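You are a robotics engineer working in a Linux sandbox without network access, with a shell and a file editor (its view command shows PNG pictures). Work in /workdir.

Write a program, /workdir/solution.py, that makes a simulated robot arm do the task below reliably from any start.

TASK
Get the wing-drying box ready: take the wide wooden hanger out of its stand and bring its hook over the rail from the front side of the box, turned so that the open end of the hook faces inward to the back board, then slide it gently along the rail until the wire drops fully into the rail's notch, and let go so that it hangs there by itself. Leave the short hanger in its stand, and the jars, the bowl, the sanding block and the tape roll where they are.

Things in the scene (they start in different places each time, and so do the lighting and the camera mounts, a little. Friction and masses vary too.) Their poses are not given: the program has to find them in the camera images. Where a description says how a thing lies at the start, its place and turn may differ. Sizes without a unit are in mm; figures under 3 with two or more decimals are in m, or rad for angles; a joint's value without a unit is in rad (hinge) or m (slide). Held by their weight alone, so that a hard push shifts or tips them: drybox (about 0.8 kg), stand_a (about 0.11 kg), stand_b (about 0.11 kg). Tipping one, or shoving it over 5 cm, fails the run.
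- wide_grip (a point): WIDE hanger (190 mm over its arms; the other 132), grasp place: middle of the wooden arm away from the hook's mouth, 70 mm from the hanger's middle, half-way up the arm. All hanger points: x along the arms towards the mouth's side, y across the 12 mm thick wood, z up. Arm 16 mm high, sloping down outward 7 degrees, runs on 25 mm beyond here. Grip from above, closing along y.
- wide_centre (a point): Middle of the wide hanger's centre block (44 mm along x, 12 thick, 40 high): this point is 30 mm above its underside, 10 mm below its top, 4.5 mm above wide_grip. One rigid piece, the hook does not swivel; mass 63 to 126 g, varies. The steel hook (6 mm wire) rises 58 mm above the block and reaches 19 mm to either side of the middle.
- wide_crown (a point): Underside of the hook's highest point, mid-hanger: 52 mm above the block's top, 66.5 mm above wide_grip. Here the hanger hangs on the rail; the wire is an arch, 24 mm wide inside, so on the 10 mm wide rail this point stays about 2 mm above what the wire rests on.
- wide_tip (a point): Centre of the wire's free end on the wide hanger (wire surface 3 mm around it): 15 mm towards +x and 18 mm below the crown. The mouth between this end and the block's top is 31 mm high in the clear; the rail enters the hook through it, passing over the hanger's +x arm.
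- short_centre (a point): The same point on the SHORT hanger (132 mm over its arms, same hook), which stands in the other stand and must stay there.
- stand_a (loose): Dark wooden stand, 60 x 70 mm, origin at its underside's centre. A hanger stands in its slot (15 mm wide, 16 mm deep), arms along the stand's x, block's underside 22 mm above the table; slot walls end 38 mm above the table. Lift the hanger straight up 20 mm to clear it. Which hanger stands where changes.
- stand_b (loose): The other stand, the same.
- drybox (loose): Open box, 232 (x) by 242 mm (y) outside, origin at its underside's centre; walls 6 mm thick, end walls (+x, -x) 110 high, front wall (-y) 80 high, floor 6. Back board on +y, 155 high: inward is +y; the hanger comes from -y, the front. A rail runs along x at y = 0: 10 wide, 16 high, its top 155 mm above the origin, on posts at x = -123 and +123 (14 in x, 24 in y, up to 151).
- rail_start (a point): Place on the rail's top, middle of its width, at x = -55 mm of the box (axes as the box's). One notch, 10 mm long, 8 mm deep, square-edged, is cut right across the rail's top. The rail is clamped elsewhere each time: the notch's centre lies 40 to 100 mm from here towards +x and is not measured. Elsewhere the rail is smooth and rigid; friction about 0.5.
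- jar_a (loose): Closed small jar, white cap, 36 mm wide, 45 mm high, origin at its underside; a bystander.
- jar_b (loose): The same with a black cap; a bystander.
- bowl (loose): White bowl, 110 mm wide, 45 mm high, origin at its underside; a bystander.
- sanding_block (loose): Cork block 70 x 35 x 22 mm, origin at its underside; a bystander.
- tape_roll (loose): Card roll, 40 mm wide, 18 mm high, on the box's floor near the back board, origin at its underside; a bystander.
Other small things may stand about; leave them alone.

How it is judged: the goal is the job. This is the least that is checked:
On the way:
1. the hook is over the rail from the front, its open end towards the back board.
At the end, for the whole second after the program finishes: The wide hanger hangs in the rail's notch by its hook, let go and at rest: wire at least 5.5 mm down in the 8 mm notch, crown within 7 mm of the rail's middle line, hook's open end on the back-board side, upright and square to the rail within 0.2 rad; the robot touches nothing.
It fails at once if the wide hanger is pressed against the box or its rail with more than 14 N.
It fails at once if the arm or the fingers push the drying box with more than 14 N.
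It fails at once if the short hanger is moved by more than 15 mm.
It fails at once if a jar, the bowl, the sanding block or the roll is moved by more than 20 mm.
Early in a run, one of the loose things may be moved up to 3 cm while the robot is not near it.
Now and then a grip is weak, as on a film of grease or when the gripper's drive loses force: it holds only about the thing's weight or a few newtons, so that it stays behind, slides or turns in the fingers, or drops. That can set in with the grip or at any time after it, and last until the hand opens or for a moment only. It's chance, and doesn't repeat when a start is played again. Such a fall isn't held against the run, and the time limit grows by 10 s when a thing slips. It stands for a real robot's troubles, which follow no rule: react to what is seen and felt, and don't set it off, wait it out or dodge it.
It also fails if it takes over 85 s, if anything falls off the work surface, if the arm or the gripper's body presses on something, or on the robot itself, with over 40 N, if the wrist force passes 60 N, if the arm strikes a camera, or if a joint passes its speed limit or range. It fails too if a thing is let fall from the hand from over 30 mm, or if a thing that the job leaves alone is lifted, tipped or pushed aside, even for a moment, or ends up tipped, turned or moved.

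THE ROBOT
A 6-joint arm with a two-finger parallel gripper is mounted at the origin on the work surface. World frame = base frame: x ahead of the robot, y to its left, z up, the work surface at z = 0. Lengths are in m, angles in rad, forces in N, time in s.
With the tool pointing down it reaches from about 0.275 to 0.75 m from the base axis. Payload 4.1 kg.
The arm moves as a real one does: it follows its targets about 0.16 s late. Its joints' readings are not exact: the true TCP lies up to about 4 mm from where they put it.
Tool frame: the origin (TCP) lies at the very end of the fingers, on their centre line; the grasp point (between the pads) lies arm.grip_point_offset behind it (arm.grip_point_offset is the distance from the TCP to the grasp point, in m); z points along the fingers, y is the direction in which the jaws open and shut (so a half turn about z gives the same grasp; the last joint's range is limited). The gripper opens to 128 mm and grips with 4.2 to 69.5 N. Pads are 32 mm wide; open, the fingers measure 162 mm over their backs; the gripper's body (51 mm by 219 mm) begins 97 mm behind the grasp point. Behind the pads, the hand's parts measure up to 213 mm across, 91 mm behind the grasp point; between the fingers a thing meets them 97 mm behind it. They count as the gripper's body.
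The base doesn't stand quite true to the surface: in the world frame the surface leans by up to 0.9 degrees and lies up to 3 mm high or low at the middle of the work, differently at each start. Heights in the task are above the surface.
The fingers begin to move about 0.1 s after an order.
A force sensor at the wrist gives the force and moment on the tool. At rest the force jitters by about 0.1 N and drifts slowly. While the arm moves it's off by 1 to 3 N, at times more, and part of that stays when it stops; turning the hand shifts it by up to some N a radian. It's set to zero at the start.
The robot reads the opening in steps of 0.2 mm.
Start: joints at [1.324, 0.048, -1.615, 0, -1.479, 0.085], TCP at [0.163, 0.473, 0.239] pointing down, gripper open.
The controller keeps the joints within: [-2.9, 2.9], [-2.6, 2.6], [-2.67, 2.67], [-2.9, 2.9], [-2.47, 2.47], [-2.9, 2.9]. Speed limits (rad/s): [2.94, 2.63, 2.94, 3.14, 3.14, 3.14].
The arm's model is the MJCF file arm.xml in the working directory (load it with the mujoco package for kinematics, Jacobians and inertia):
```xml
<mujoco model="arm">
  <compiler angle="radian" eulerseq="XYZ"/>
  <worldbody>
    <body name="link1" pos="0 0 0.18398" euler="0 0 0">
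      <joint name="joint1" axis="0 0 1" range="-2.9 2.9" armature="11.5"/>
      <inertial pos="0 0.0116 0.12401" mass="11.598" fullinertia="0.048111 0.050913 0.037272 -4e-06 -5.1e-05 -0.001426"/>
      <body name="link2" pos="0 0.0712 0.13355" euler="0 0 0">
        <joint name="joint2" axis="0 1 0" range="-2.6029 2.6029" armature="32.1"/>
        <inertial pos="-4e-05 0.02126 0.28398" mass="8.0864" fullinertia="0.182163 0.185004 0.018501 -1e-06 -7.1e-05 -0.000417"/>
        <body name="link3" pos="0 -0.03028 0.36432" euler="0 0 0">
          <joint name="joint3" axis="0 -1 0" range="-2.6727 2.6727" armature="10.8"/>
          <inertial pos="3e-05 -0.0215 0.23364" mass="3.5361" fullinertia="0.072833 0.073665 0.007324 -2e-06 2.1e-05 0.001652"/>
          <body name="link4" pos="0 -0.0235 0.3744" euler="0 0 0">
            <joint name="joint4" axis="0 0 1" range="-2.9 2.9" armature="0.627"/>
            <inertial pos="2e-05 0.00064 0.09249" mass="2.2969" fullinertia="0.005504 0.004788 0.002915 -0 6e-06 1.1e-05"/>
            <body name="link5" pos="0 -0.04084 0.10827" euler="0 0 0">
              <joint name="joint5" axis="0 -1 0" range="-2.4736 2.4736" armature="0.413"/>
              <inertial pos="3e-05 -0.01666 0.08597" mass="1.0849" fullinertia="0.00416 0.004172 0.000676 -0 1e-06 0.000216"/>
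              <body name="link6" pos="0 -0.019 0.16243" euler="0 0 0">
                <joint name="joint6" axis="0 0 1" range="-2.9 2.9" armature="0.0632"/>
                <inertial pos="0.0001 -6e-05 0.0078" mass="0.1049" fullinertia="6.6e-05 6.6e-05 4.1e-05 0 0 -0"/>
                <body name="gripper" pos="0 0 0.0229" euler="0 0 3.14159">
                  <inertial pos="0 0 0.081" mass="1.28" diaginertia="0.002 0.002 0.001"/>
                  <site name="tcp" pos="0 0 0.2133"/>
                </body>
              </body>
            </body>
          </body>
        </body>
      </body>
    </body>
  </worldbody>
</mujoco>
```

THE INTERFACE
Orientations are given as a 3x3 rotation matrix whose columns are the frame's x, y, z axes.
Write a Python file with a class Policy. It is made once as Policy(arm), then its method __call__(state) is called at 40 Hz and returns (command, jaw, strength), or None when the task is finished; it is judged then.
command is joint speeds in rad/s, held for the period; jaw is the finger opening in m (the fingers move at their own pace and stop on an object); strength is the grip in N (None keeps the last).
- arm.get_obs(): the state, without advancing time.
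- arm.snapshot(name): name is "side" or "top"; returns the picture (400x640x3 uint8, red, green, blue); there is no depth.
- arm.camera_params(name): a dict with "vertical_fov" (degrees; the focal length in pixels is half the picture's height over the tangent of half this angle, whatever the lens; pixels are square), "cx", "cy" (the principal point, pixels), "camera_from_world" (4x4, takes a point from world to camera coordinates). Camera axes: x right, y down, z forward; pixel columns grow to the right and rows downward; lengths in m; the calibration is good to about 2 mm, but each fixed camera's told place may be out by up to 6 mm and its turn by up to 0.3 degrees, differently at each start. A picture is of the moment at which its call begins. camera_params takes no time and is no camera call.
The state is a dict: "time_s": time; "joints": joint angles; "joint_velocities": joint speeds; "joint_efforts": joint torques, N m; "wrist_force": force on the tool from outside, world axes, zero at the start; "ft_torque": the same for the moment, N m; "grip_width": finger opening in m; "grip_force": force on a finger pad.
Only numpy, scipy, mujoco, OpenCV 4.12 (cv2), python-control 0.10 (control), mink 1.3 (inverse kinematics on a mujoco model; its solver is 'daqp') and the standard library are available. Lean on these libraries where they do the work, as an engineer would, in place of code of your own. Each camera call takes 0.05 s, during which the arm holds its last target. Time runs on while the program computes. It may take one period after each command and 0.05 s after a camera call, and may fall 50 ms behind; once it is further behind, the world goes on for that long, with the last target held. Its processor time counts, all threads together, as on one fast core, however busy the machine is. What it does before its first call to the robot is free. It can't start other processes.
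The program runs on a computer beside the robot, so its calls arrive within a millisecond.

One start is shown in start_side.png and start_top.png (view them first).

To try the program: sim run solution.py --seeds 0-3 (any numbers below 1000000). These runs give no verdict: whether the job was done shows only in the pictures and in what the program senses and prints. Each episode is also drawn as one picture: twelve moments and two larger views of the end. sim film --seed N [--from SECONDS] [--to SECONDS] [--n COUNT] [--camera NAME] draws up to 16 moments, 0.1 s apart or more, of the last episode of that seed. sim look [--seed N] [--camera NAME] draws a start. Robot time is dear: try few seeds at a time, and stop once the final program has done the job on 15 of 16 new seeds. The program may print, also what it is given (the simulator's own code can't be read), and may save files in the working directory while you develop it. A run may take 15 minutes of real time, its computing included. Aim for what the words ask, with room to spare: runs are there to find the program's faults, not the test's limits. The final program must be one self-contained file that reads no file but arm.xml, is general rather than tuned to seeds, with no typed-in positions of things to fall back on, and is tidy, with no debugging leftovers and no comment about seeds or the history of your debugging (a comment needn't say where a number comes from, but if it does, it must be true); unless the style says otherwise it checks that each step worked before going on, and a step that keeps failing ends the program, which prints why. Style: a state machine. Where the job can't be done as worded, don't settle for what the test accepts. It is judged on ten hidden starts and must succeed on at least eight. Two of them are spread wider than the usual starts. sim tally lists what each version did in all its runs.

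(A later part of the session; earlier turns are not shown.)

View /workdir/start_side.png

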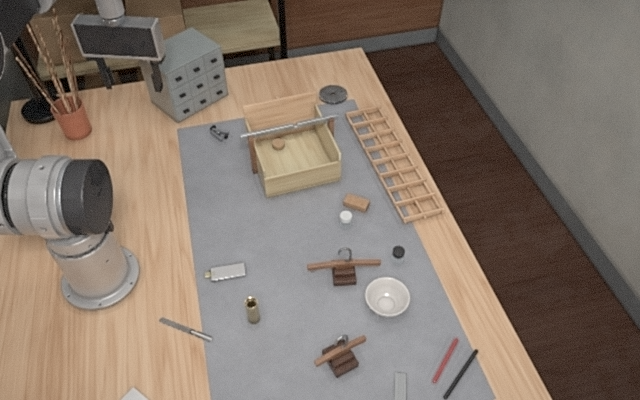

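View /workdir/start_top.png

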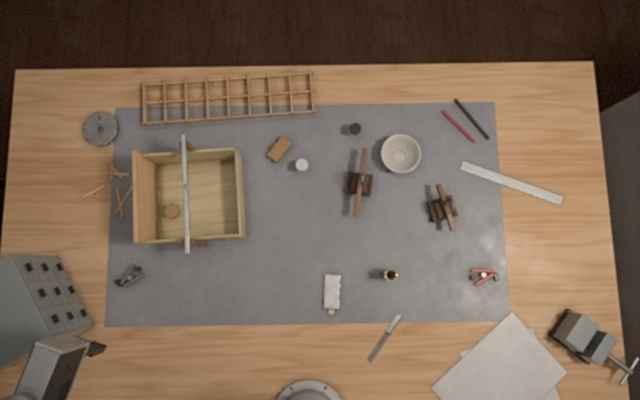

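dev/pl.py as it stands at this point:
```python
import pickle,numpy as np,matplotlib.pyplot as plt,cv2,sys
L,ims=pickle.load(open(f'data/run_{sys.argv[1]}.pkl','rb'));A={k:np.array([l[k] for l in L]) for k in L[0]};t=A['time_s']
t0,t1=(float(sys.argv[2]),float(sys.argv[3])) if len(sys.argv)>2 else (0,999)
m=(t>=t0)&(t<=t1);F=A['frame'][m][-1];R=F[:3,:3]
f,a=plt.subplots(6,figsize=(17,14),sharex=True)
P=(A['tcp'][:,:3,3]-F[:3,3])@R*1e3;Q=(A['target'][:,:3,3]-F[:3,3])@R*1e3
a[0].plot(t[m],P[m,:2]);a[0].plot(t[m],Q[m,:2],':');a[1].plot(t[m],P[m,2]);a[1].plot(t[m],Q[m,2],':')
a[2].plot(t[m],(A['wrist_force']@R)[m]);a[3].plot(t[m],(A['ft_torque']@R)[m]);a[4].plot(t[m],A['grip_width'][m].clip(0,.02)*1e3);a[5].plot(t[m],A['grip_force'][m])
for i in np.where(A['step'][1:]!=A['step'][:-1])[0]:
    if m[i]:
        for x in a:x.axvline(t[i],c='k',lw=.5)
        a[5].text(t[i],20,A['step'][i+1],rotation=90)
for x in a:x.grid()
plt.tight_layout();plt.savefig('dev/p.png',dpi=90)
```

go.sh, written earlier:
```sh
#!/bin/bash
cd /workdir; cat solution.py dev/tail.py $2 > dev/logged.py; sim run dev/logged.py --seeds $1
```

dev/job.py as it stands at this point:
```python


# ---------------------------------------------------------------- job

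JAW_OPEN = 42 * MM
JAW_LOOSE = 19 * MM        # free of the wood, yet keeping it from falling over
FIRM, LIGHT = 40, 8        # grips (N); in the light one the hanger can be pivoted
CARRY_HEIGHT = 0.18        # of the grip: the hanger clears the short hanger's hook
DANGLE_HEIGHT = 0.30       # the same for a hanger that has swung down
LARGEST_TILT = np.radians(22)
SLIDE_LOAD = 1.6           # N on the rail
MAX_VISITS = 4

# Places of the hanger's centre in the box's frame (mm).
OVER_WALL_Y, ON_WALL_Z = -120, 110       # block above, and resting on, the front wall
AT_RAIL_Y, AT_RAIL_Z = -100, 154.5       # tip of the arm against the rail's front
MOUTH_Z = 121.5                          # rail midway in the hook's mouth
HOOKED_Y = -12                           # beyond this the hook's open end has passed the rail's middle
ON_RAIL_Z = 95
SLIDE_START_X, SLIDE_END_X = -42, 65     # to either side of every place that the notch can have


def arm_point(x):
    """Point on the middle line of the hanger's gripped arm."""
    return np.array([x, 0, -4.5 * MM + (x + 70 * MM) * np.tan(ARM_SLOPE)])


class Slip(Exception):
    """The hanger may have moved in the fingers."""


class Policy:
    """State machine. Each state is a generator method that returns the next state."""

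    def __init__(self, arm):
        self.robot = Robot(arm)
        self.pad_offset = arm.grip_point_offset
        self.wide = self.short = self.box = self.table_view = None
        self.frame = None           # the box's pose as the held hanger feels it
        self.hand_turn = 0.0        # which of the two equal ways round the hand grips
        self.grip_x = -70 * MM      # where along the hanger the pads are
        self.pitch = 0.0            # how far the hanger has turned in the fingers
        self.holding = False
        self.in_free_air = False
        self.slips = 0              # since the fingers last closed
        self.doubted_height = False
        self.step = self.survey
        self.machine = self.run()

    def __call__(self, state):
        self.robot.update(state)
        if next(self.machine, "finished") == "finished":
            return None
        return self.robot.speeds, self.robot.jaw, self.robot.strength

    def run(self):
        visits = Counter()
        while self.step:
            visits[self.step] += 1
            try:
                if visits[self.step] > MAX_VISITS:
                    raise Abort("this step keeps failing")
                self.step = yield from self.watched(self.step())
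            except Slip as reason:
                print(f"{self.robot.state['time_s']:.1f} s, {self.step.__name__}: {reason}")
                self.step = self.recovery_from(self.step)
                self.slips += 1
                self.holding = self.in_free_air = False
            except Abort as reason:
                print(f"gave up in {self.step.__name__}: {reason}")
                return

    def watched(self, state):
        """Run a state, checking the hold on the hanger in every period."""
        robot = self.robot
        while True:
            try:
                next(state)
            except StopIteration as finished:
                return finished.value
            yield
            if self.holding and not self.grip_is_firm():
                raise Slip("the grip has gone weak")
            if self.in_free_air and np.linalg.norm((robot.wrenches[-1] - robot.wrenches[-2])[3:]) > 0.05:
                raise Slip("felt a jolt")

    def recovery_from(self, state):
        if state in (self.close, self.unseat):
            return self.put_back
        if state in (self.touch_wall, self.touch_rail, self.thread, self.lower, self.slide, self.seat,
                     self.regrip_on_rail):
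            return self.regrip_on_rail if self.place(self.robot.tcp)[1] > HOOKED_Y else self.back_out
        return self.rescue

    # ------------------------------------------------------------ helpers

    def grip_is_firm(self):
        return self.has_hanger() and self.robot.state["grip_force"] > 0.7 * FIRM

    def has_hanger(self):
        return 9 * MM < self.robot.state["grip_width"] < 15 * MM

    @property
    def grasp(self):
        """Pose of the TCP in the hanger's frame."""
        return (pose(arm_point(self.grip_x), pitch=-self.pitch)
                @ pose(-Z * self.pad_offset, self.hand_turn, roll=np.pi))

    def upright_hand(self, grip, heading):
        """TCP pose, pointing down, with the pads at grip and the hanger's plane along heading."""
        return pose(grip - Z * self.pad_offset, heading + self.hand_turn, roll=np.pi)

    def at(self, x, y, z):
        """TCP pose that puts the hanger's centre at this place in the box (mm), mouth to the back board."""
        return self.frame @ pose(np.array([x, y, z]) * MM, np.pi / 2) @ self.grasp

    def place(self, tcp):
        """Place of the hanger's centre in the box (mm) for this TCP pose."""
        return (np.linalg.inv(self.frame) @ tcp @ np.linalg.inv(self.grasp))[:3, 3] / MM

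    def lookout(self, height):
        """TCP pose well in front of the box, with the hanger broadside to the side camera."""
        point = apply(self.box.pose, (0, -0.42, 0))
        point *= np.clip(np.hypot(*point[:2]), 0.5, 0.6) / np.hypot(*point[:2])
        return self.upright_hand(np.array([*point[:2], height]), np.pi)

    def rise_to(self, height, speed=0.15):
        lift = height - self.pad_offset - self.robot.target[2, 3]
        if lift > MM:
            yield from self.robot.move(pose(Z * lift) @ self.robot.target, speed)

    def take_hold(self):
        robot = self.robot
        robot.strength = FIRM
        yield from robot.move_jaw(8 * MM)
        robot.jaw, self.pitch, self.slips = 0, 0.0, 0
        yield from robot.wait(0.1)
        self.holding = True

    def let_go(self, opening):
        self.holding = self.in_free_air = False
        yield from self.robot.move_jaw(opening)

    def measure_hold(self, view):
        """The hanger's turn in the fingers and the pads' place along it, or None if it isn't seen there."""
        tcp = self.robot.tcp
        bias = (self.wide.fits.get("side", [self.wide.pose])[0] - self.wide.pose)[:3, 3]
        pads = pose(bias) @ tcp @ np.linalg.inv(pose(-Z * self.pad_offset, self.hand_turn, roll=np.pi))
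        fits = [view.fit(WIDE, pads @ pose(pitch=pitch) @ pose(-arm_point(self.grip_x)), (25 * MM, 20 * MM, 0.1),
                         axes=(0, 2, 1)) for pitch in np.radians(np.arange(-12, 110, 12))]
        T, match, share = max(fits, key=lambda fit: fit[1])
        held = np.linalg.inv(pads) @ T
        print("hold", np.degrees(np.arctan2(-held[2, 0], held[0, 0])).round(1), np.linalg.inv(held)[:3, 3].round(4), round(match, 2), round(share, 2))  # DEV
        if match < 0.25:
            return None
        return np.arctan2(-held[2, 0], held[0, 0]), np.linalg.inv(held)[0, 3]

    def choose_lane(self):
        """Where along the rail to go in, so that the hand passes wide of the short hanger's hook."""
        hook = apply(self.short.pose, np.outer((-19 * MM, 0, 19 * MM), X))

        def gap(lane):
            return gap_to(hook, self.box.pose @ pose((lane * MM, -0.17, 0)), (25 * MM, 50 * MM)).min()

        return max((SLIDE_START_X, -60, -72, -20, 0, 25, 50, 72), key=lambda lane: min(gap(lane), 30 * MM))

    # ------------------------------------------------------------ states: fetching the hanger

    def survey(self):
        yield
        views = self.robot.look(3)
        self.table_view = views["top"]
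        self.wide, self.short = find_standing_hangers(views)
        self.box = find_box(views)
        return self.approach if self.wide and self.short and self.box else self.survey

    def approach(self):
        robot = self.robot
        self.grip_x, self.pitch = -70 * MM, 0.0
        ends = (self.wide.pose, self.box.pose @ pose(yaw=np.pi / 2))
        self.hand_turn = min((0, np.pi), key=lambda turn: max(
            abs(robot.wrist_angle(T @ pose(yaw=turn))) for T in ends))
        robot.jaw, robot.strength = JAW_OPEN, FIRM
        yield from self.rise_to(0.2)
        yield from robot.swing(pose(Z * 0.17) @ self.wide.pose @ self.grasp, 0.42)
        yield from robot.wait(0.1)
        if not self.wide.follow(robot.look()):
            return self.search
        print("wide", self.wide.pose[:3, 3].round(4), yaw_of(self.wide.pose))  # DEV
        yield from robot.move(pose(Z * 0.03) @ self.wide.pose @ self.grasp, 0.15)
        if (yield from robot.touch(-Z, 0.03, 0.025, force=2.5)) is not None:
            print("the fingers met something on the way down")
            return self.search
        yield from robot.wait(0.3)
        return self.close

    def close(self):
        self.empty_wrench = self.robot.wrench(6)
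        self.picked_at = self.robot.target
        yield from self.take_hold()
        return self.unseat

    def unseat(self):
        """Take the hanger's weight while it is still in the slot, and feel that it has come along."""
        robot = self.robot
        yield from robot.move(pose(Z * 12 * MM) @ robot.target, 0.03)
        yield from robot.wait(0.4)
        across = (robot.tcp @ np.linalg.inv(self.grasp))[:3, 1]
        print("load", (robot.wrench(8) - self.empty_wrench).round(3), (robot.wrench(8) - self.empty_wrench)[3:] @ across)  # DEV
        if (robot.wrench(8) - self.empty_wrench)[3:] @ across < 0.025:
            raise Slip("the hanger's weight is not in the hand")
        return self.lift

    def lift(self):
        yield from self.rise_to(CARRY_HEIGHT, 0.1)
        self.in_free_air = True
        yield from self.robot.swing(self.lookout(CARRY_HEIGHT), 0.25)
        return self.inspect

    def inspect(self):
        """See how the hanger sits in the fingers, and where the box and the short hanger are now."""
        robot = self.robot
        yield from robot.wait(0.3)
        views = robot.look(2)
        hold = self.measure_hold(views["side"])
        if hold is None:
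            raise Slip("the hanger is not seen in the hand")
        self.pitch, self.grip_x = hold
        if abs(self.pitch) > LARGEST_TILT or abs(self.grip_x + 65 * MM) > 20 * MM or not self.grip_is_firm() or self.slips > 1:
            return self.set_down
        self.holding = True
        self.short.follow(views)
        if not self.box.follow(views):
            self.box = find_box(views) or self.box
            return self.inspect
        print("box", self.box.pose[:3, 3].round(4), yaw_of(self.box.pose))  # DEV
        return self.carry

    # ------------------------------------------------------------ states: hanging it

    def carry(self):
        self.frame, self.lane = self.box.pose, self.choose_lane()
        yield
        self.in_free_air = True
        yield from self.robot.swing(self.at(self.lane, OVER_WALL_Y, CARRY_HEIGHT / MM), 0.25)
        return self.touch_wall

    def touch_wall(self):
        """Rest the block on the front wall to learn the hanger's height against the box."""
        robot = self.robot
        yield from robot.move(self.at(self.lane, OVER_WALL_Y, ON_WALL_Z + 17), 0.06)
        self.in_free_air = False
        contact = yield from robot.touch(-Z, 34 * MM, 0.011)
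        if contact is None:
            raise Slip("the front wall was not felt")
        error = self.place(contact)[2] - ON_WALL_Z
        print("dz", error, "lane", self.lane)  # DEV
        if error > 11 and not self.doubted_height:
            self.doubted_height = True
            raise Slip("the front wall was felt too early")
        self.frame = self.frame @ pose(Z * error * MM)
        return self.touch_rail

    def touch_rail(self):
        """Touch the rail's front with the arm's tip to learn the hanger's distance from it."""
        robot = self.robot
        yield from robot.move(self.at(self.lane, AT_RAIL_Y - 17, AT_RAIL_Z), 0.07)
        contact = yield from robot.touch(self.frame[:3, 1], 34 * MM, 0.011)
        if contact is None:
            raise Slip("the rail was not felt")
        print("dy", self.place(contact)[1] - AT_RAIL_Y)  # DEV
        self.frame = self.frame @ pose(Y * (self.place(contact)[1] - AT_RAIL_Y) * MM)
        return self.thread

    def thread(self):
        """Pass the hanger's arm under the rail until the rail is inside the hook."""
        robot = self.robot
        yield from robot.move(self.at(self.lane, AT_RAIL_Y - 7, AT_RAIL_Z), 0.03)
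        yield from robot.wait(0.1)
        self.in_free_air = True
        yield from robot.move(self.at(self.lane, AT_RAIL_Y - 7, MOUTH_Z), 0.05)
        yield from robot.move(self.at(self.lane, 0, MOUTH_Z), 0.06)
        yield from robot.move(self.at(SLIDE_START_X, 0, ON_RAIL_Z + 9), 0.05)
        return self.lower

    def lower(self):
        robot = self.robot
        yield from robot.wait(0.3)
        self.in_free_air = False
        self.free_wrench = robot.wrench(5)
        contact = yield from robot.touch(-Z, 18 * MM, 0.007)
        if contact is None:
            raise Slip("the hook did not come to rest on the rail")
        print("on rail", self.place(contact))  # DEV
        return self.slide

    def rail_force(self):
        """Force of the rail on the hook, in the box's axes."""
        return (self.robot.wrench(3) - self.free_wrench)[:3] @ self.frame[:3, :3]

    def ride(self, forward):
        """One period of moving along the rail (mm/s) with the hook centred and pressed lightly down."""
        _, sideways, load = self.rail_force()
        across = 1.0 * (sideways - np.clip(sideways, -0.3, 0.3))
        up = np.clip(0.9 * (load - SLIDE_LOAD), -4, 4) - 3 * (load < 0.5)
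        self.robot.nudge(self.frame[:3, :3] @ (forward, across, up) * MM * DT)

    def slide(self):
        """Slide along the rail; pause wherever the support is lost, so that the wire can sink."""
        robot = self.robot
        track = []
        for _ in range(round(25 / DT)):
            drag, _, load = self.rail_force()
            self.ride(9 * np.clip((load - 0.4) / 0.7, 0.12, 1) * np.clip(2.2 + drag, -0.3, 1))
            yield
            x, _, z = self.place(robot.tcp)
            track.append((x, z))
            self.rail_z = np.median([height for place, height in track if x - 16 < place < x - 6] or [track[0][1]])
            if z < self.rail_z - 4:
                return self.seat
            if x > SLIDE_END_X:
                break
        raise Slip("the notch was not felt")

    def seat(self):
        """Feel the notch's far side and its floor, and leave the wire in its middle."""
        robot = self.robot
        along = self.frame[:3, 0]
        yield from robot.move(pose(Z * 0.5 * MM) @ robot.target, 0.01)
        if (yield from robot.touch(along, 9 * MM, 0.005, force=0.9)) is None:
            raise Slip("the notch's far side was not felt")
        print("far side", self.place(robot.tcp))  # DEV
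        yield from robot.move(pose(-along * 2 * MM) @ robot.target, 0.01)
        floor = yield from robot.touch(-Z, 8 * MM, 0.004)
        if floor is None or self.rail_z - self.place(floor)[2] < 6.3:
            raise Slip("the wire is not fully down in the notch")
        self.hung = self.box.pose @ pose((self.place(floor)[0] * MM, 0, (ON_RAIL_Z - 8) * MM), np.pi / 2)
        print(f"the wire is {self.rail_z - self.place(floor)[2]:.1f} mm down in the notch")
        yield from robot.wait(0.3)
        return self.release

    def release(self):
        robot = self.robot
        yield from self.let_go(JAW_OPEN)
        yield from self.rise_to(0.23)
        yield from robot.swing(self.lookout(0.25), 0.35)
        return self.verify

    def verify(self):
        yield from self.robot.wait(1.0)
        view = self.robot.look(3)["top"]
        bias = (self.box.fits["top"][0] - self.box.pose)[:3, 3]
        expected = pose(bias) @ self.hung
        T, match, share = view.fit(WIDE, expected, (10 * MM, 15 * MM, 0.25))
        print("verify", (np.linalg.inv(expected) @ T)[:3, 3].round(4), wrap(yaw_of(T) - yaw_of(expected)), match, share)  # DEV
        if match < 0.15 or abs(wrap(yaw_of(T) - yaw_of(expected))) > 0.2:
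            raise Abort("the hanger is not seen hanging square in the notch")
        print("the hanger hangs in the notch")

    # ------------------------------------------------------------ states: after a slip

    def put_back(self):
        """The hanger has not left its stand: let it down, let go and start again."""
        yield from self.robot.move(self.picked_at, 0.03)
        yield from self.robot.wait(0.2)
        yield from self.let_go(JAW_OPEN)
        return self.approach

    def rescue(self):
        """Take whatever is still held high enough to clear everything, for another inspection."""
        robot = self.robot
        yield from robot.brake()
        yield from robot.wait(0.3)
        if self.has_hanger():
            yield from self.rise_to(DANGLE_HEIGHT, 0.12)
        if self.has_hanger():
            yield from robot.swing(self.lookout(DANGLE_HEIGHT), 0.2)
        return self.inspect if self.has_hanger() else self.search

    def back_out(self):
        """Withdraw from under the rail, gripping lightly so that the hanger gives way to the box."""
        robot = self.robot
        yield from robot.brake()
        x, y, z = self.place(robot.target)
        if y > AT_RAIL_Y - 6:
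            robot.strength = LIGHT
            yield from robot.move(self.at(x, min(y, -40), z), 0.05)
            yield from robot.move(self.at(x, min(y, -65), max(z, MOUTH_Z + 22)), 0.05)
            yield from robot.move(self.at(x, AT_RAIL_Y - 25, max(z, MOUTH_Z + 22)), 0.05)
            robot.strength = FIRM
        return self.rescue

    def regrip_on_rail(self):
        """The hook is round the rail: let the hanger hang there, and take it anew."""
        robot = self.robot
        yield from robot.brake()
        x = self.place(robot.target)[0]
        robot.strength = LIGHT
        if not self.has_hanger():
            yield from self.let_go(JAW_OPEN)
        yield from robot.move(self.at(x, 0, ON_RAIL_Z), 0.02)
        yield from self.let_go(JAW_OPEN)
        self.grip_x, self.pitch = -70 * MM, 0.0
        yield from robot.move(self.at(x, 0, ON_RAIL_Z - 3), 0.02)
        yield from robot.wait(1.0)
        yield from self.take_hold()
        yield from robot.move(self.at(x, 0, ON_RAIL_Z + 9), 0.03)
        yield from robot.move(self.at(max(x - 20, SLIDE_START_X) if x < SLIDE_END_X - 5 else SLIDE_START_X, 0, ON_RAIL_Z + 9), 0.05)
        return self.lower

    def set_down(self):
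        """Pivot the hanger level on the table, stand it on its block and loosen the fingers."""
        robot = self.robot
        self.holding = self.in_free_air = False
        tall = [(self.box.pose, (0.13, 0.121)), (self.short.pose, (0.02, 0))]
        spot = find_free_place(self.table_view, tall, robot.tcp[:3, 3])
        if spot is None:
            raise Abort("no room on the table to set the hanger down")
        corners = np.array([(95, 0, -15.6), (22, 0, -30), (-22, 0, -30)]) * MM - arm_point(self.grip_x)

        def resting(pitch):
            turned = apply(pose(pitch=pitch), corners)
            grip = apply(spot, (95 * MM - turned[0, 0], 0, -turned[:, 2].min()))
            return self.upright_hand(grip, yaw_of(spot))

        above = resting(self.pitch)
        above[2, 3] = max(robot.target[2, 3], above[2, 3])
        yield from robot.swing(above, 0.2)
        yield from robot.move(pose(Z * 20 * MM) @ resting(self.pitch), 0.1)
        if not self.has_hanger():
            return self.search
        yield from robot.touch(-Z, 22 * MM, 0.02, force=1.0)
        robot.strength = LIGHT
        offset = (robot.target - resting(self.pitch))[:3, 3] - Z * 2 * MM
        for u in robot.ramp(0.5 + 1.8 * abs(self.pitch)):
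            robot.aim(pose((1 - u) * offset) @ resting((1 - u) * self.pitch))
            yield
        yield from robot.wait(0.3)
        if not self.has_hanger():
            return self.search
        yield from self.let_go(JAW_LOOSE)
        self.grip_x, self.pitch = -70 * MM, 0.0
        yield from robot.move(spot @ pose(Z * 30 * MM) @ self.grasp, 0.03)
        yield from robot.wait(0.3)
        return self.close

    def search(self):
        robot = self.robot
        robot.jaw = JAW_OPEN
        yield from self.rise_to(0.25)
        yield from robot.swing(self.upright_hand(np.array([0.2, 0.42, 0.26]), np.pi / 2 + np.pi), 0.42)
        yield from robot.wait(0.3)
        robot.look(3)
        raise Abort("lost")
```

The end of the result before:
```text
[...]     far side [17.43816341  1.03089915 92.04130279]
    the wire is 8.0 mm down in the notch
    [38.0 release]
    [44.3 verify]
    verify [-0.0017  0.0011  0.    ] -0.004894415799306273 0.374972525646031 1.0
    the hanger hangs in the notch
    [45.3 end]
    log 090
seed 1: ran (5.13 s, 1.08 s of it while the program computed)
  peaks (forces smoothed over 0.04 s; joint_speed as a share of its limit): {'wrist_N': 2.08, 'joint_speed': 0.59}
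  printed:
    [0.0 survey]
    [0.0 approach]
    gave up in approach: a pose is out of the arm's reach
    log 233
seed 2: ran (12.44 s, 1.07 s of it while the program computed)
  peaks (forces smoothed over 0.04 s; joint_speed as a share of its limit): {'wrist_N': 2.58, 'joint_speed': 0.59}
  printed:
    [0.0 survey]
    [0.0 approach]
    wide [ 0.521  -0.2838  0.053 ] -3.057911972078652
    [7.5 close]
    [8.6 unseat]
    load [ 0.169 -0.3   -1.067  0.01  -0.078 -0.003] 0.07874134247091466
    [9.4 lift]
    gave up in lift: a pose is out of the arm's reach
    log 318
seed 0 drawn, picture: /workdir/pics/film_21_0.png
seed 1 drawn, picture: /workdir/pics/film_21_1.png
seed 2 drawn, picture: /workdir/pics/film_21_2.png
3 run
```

```bash
cd /workdir; sed -i 's/abs(robot.wrist_angle(T @ pose(yaw=turn)))/abs(robot.wrist_angle(T @ pose(yaw=turn, roll=np.pi)))/' dev/job.py; dev/go.sh 1,2,4,5 | grep -v '^    \[.*\(survey\|approach\|unseat\|lift\)\]'; python dev/pl.py 090 16 40
```

View /workdir/dev/p.png

```text
seed 1: ran (42.38 s, 1.3 s of it while the program computed)
  peaks (forces smoothed over 0.04 s; joint_speed as a share of its limit): {'wrist_N': 8.04, 'joint_speed': 0.6}
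  printed:
    wide [ 0.5477 -0.0271  0.0494] -3.014202352928513
    [7.0 close]
    load [-0.272 -0.096 -1.056  0.006 -0.062 -0.002] 0.06203068821542789
    [11.0 inspect]
    hold -0.5 [-0.0709  0.     -0.013 ] 0.5 0.76
    box [ 0.584   0.3025 -0.0032] 0.17629594362664558
    [11.3 carry]
    [13.6 touch_wall]
    dz 0.7379400538750787 lane -42
    [16.4 touch_rail]
    dy -4.586986226853924
    [18.8 thread]
    [22.1 lower]
    on rail [-41.31434868   0.15233473  95.80196169]
    [24.1 slide]
    [32.1 seat]
    far side [20.91912301  1.70174372 90.56658897]
    the wire is 8.1 mm down in the notch
    [35.4 release]
    [39.7 verify]
    verify [0.0008 0.002  0.    ] -0.003262943866204182 0.3450454997453494 1.0
    the hanger hangs in the notch
    [40.7 end]
    log 233
seed 2: ran (39.59 s, 1.29 s of it while the program computed)
  peaks (forces smoothed over 0.04 s; joint_speed as a share of its limit): {'wrist_N': 11.33, 'joint_speed': 0.59}
  printed:
    wide [ 0.521  -0.2838  0.053 ] -3.057911972078652
    [7.4 close]
    load [ 0.225 -0.213 -1.136  0.013 -0.078 -0.002] 0.07884302865892773
    [11.5 inspect]
    hold 0.5 [-0.0671  0.     -0.0094] 0.5 0.77
    box [0.6297 0.2492 0.0011] -0.1569008391803763
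    [11.8 carry]
    [14.4 touch_wall]
    dz 3.020861902612424 lane -42
    [17.1 touch_rail]
    dy -16.307586591225416
    [18.4 thread]
    [21.7 lower]
    on rail [-41.38310329   0.28678792  97.02153349]
    [23.5 slide]
    [29.0 seat]
    far side [-1.75184426  1.77670998 92.15862257]
    the wire is 7.9 mm down in the notch
    [32.2 release]
    [36.9 verify]
    verify [ 0.0006 -0.0058  0.    ] -0.04078679832755361 0.48809844266186875 1.0
    the hanger hangs in the notch
    [37.9 end]
    log 318
seed 4: ran (46.28 s, 1.11 s of it while the program computed)
  peaks (forces smoothed over 0.04 s; joint_speed as a share of its limit): {'wrist_N': 7.85, 'joint_speed': 0.61}
  printed:
    wide [ 0.465  -0.1501  0.0527] -2.8153674102543573
    [7.0 close]
    load [-0.202 -0.149 -1.031  0.017 -0.053 -0.002] 0.055830720930318864
    [11.0 inspect]
    hold -1.9 [-0.0694  0.     -0.0049] 0.43 0.75
    box [6.455e-01 1.719e-01 3.000e-04] -0.16823270940877585
    [11.3 carry]
    [13.9 touch_wall]
    dz 0.9895776911958194 lane -42
    [16.8 touch_rail]
    dy 0.1749369136270218
    [19.6 thread]
    [22.9 lower]
    on rail [-41.25061054   0.33725005  94.68252447]
    [25.1 slide]
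    [35.5 seat]
    far side [44.94012564  0.57956377 89.99014979]
    the wire is 8.0 mm down in the notch
    [38.9 release]
    [43.6 verify]
    verify [-0.0077  0.0052  0.    ] -0.003262943866204182 0.3245192663479996 1.0
    the hanger hangs in the notch
    [44.6 end]
    log 782
seed 5: ran (52.83 s, 1.41 s of it while the program computed)
  peaks (forces smoothed over 0.04 s; joint_speed as a share of its limit): {'wrist_N': 11.44, 'joint_speed': 0.6}
  printed:
    wide [ 0.5695 -0.0828  0.0526] -3.035071365015222
    [7.1 close]
    8.2 s, unseat: the grip has gone weak
    [8.2 put_back]
    wide [ 0.5697 -0.08    0.0526] -3.046491668546937
    [14.5 close]
    load [ 0.265 -0.141 -0.79  -0.007 -0.065 -0.006] 0.06374993087389898
    [18.7 inspect]
    hold -0.5 [-0.0705  0.     -0.0069] 0.49 0.76
    box [0.5921 0.2435 0.0011] -0.09538729175206308
    [19.0 carry]
    20.9 s, carry: felt a jolt
    [20.9 rescue]
    [24.4 inspect]
    hold 0.3 [-0.0695 -0.     -0.0082] 0.53 0.76
    box [0.5922 0.2437 0.0011] -0.0942048887494686
    [24.7 carry]
    [27.3 touch_wall]
    dz 1.539585647279793 lane -42
    [30.2 touch_rail]
    dy -3.8440850532558386
    [32.6 thread]
    [35.9 lower]
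    on rail [-41.2850543    0.32129696  97.2555029 ]
    [37.7 slide]
    [42.4 seat]
    far side [-9.67424521  0.34785288 92.96567251]
    the wire is 7.9 mm down in the notch
    [45.5 release]
    [50.2 verify]
    verify [-0.01    0.0013  0.    ] -0.016314719331021355 0.34579272260778643 1.0
    the hanger hangs in the notch
    [51.2 end]
    log 357
seed 1 drawn, picture: /workdir/pics/film_25_1.png
seed 2 drawn, picture: /workdir/pics/film_25_2.png
seed 4 drawn, picture: /workdir/pics/film_25_4.png
seed 5 drawn, picture: /workdir/pics/film_25_5.png
4 run
Traceback (most recent call last):
  File "/workdir/dev/pl.py", line 2, in <module>
    L,ims=pickle.load(open(f'data/run_{sys.argv[1]}.pkl','rb'));A={k:np.array([l[k] for l in L]) for k in L[0]};t=A['time_s']
                                                                     ~~~~~~~~^^^^^^^^^^^^^^^^^^^
ValueError: setting an array element with a sequence. The requested array has an inhomogeneous shape after 1 dimensions. The detected shape was (1741,) + inhomogeneous part.
```

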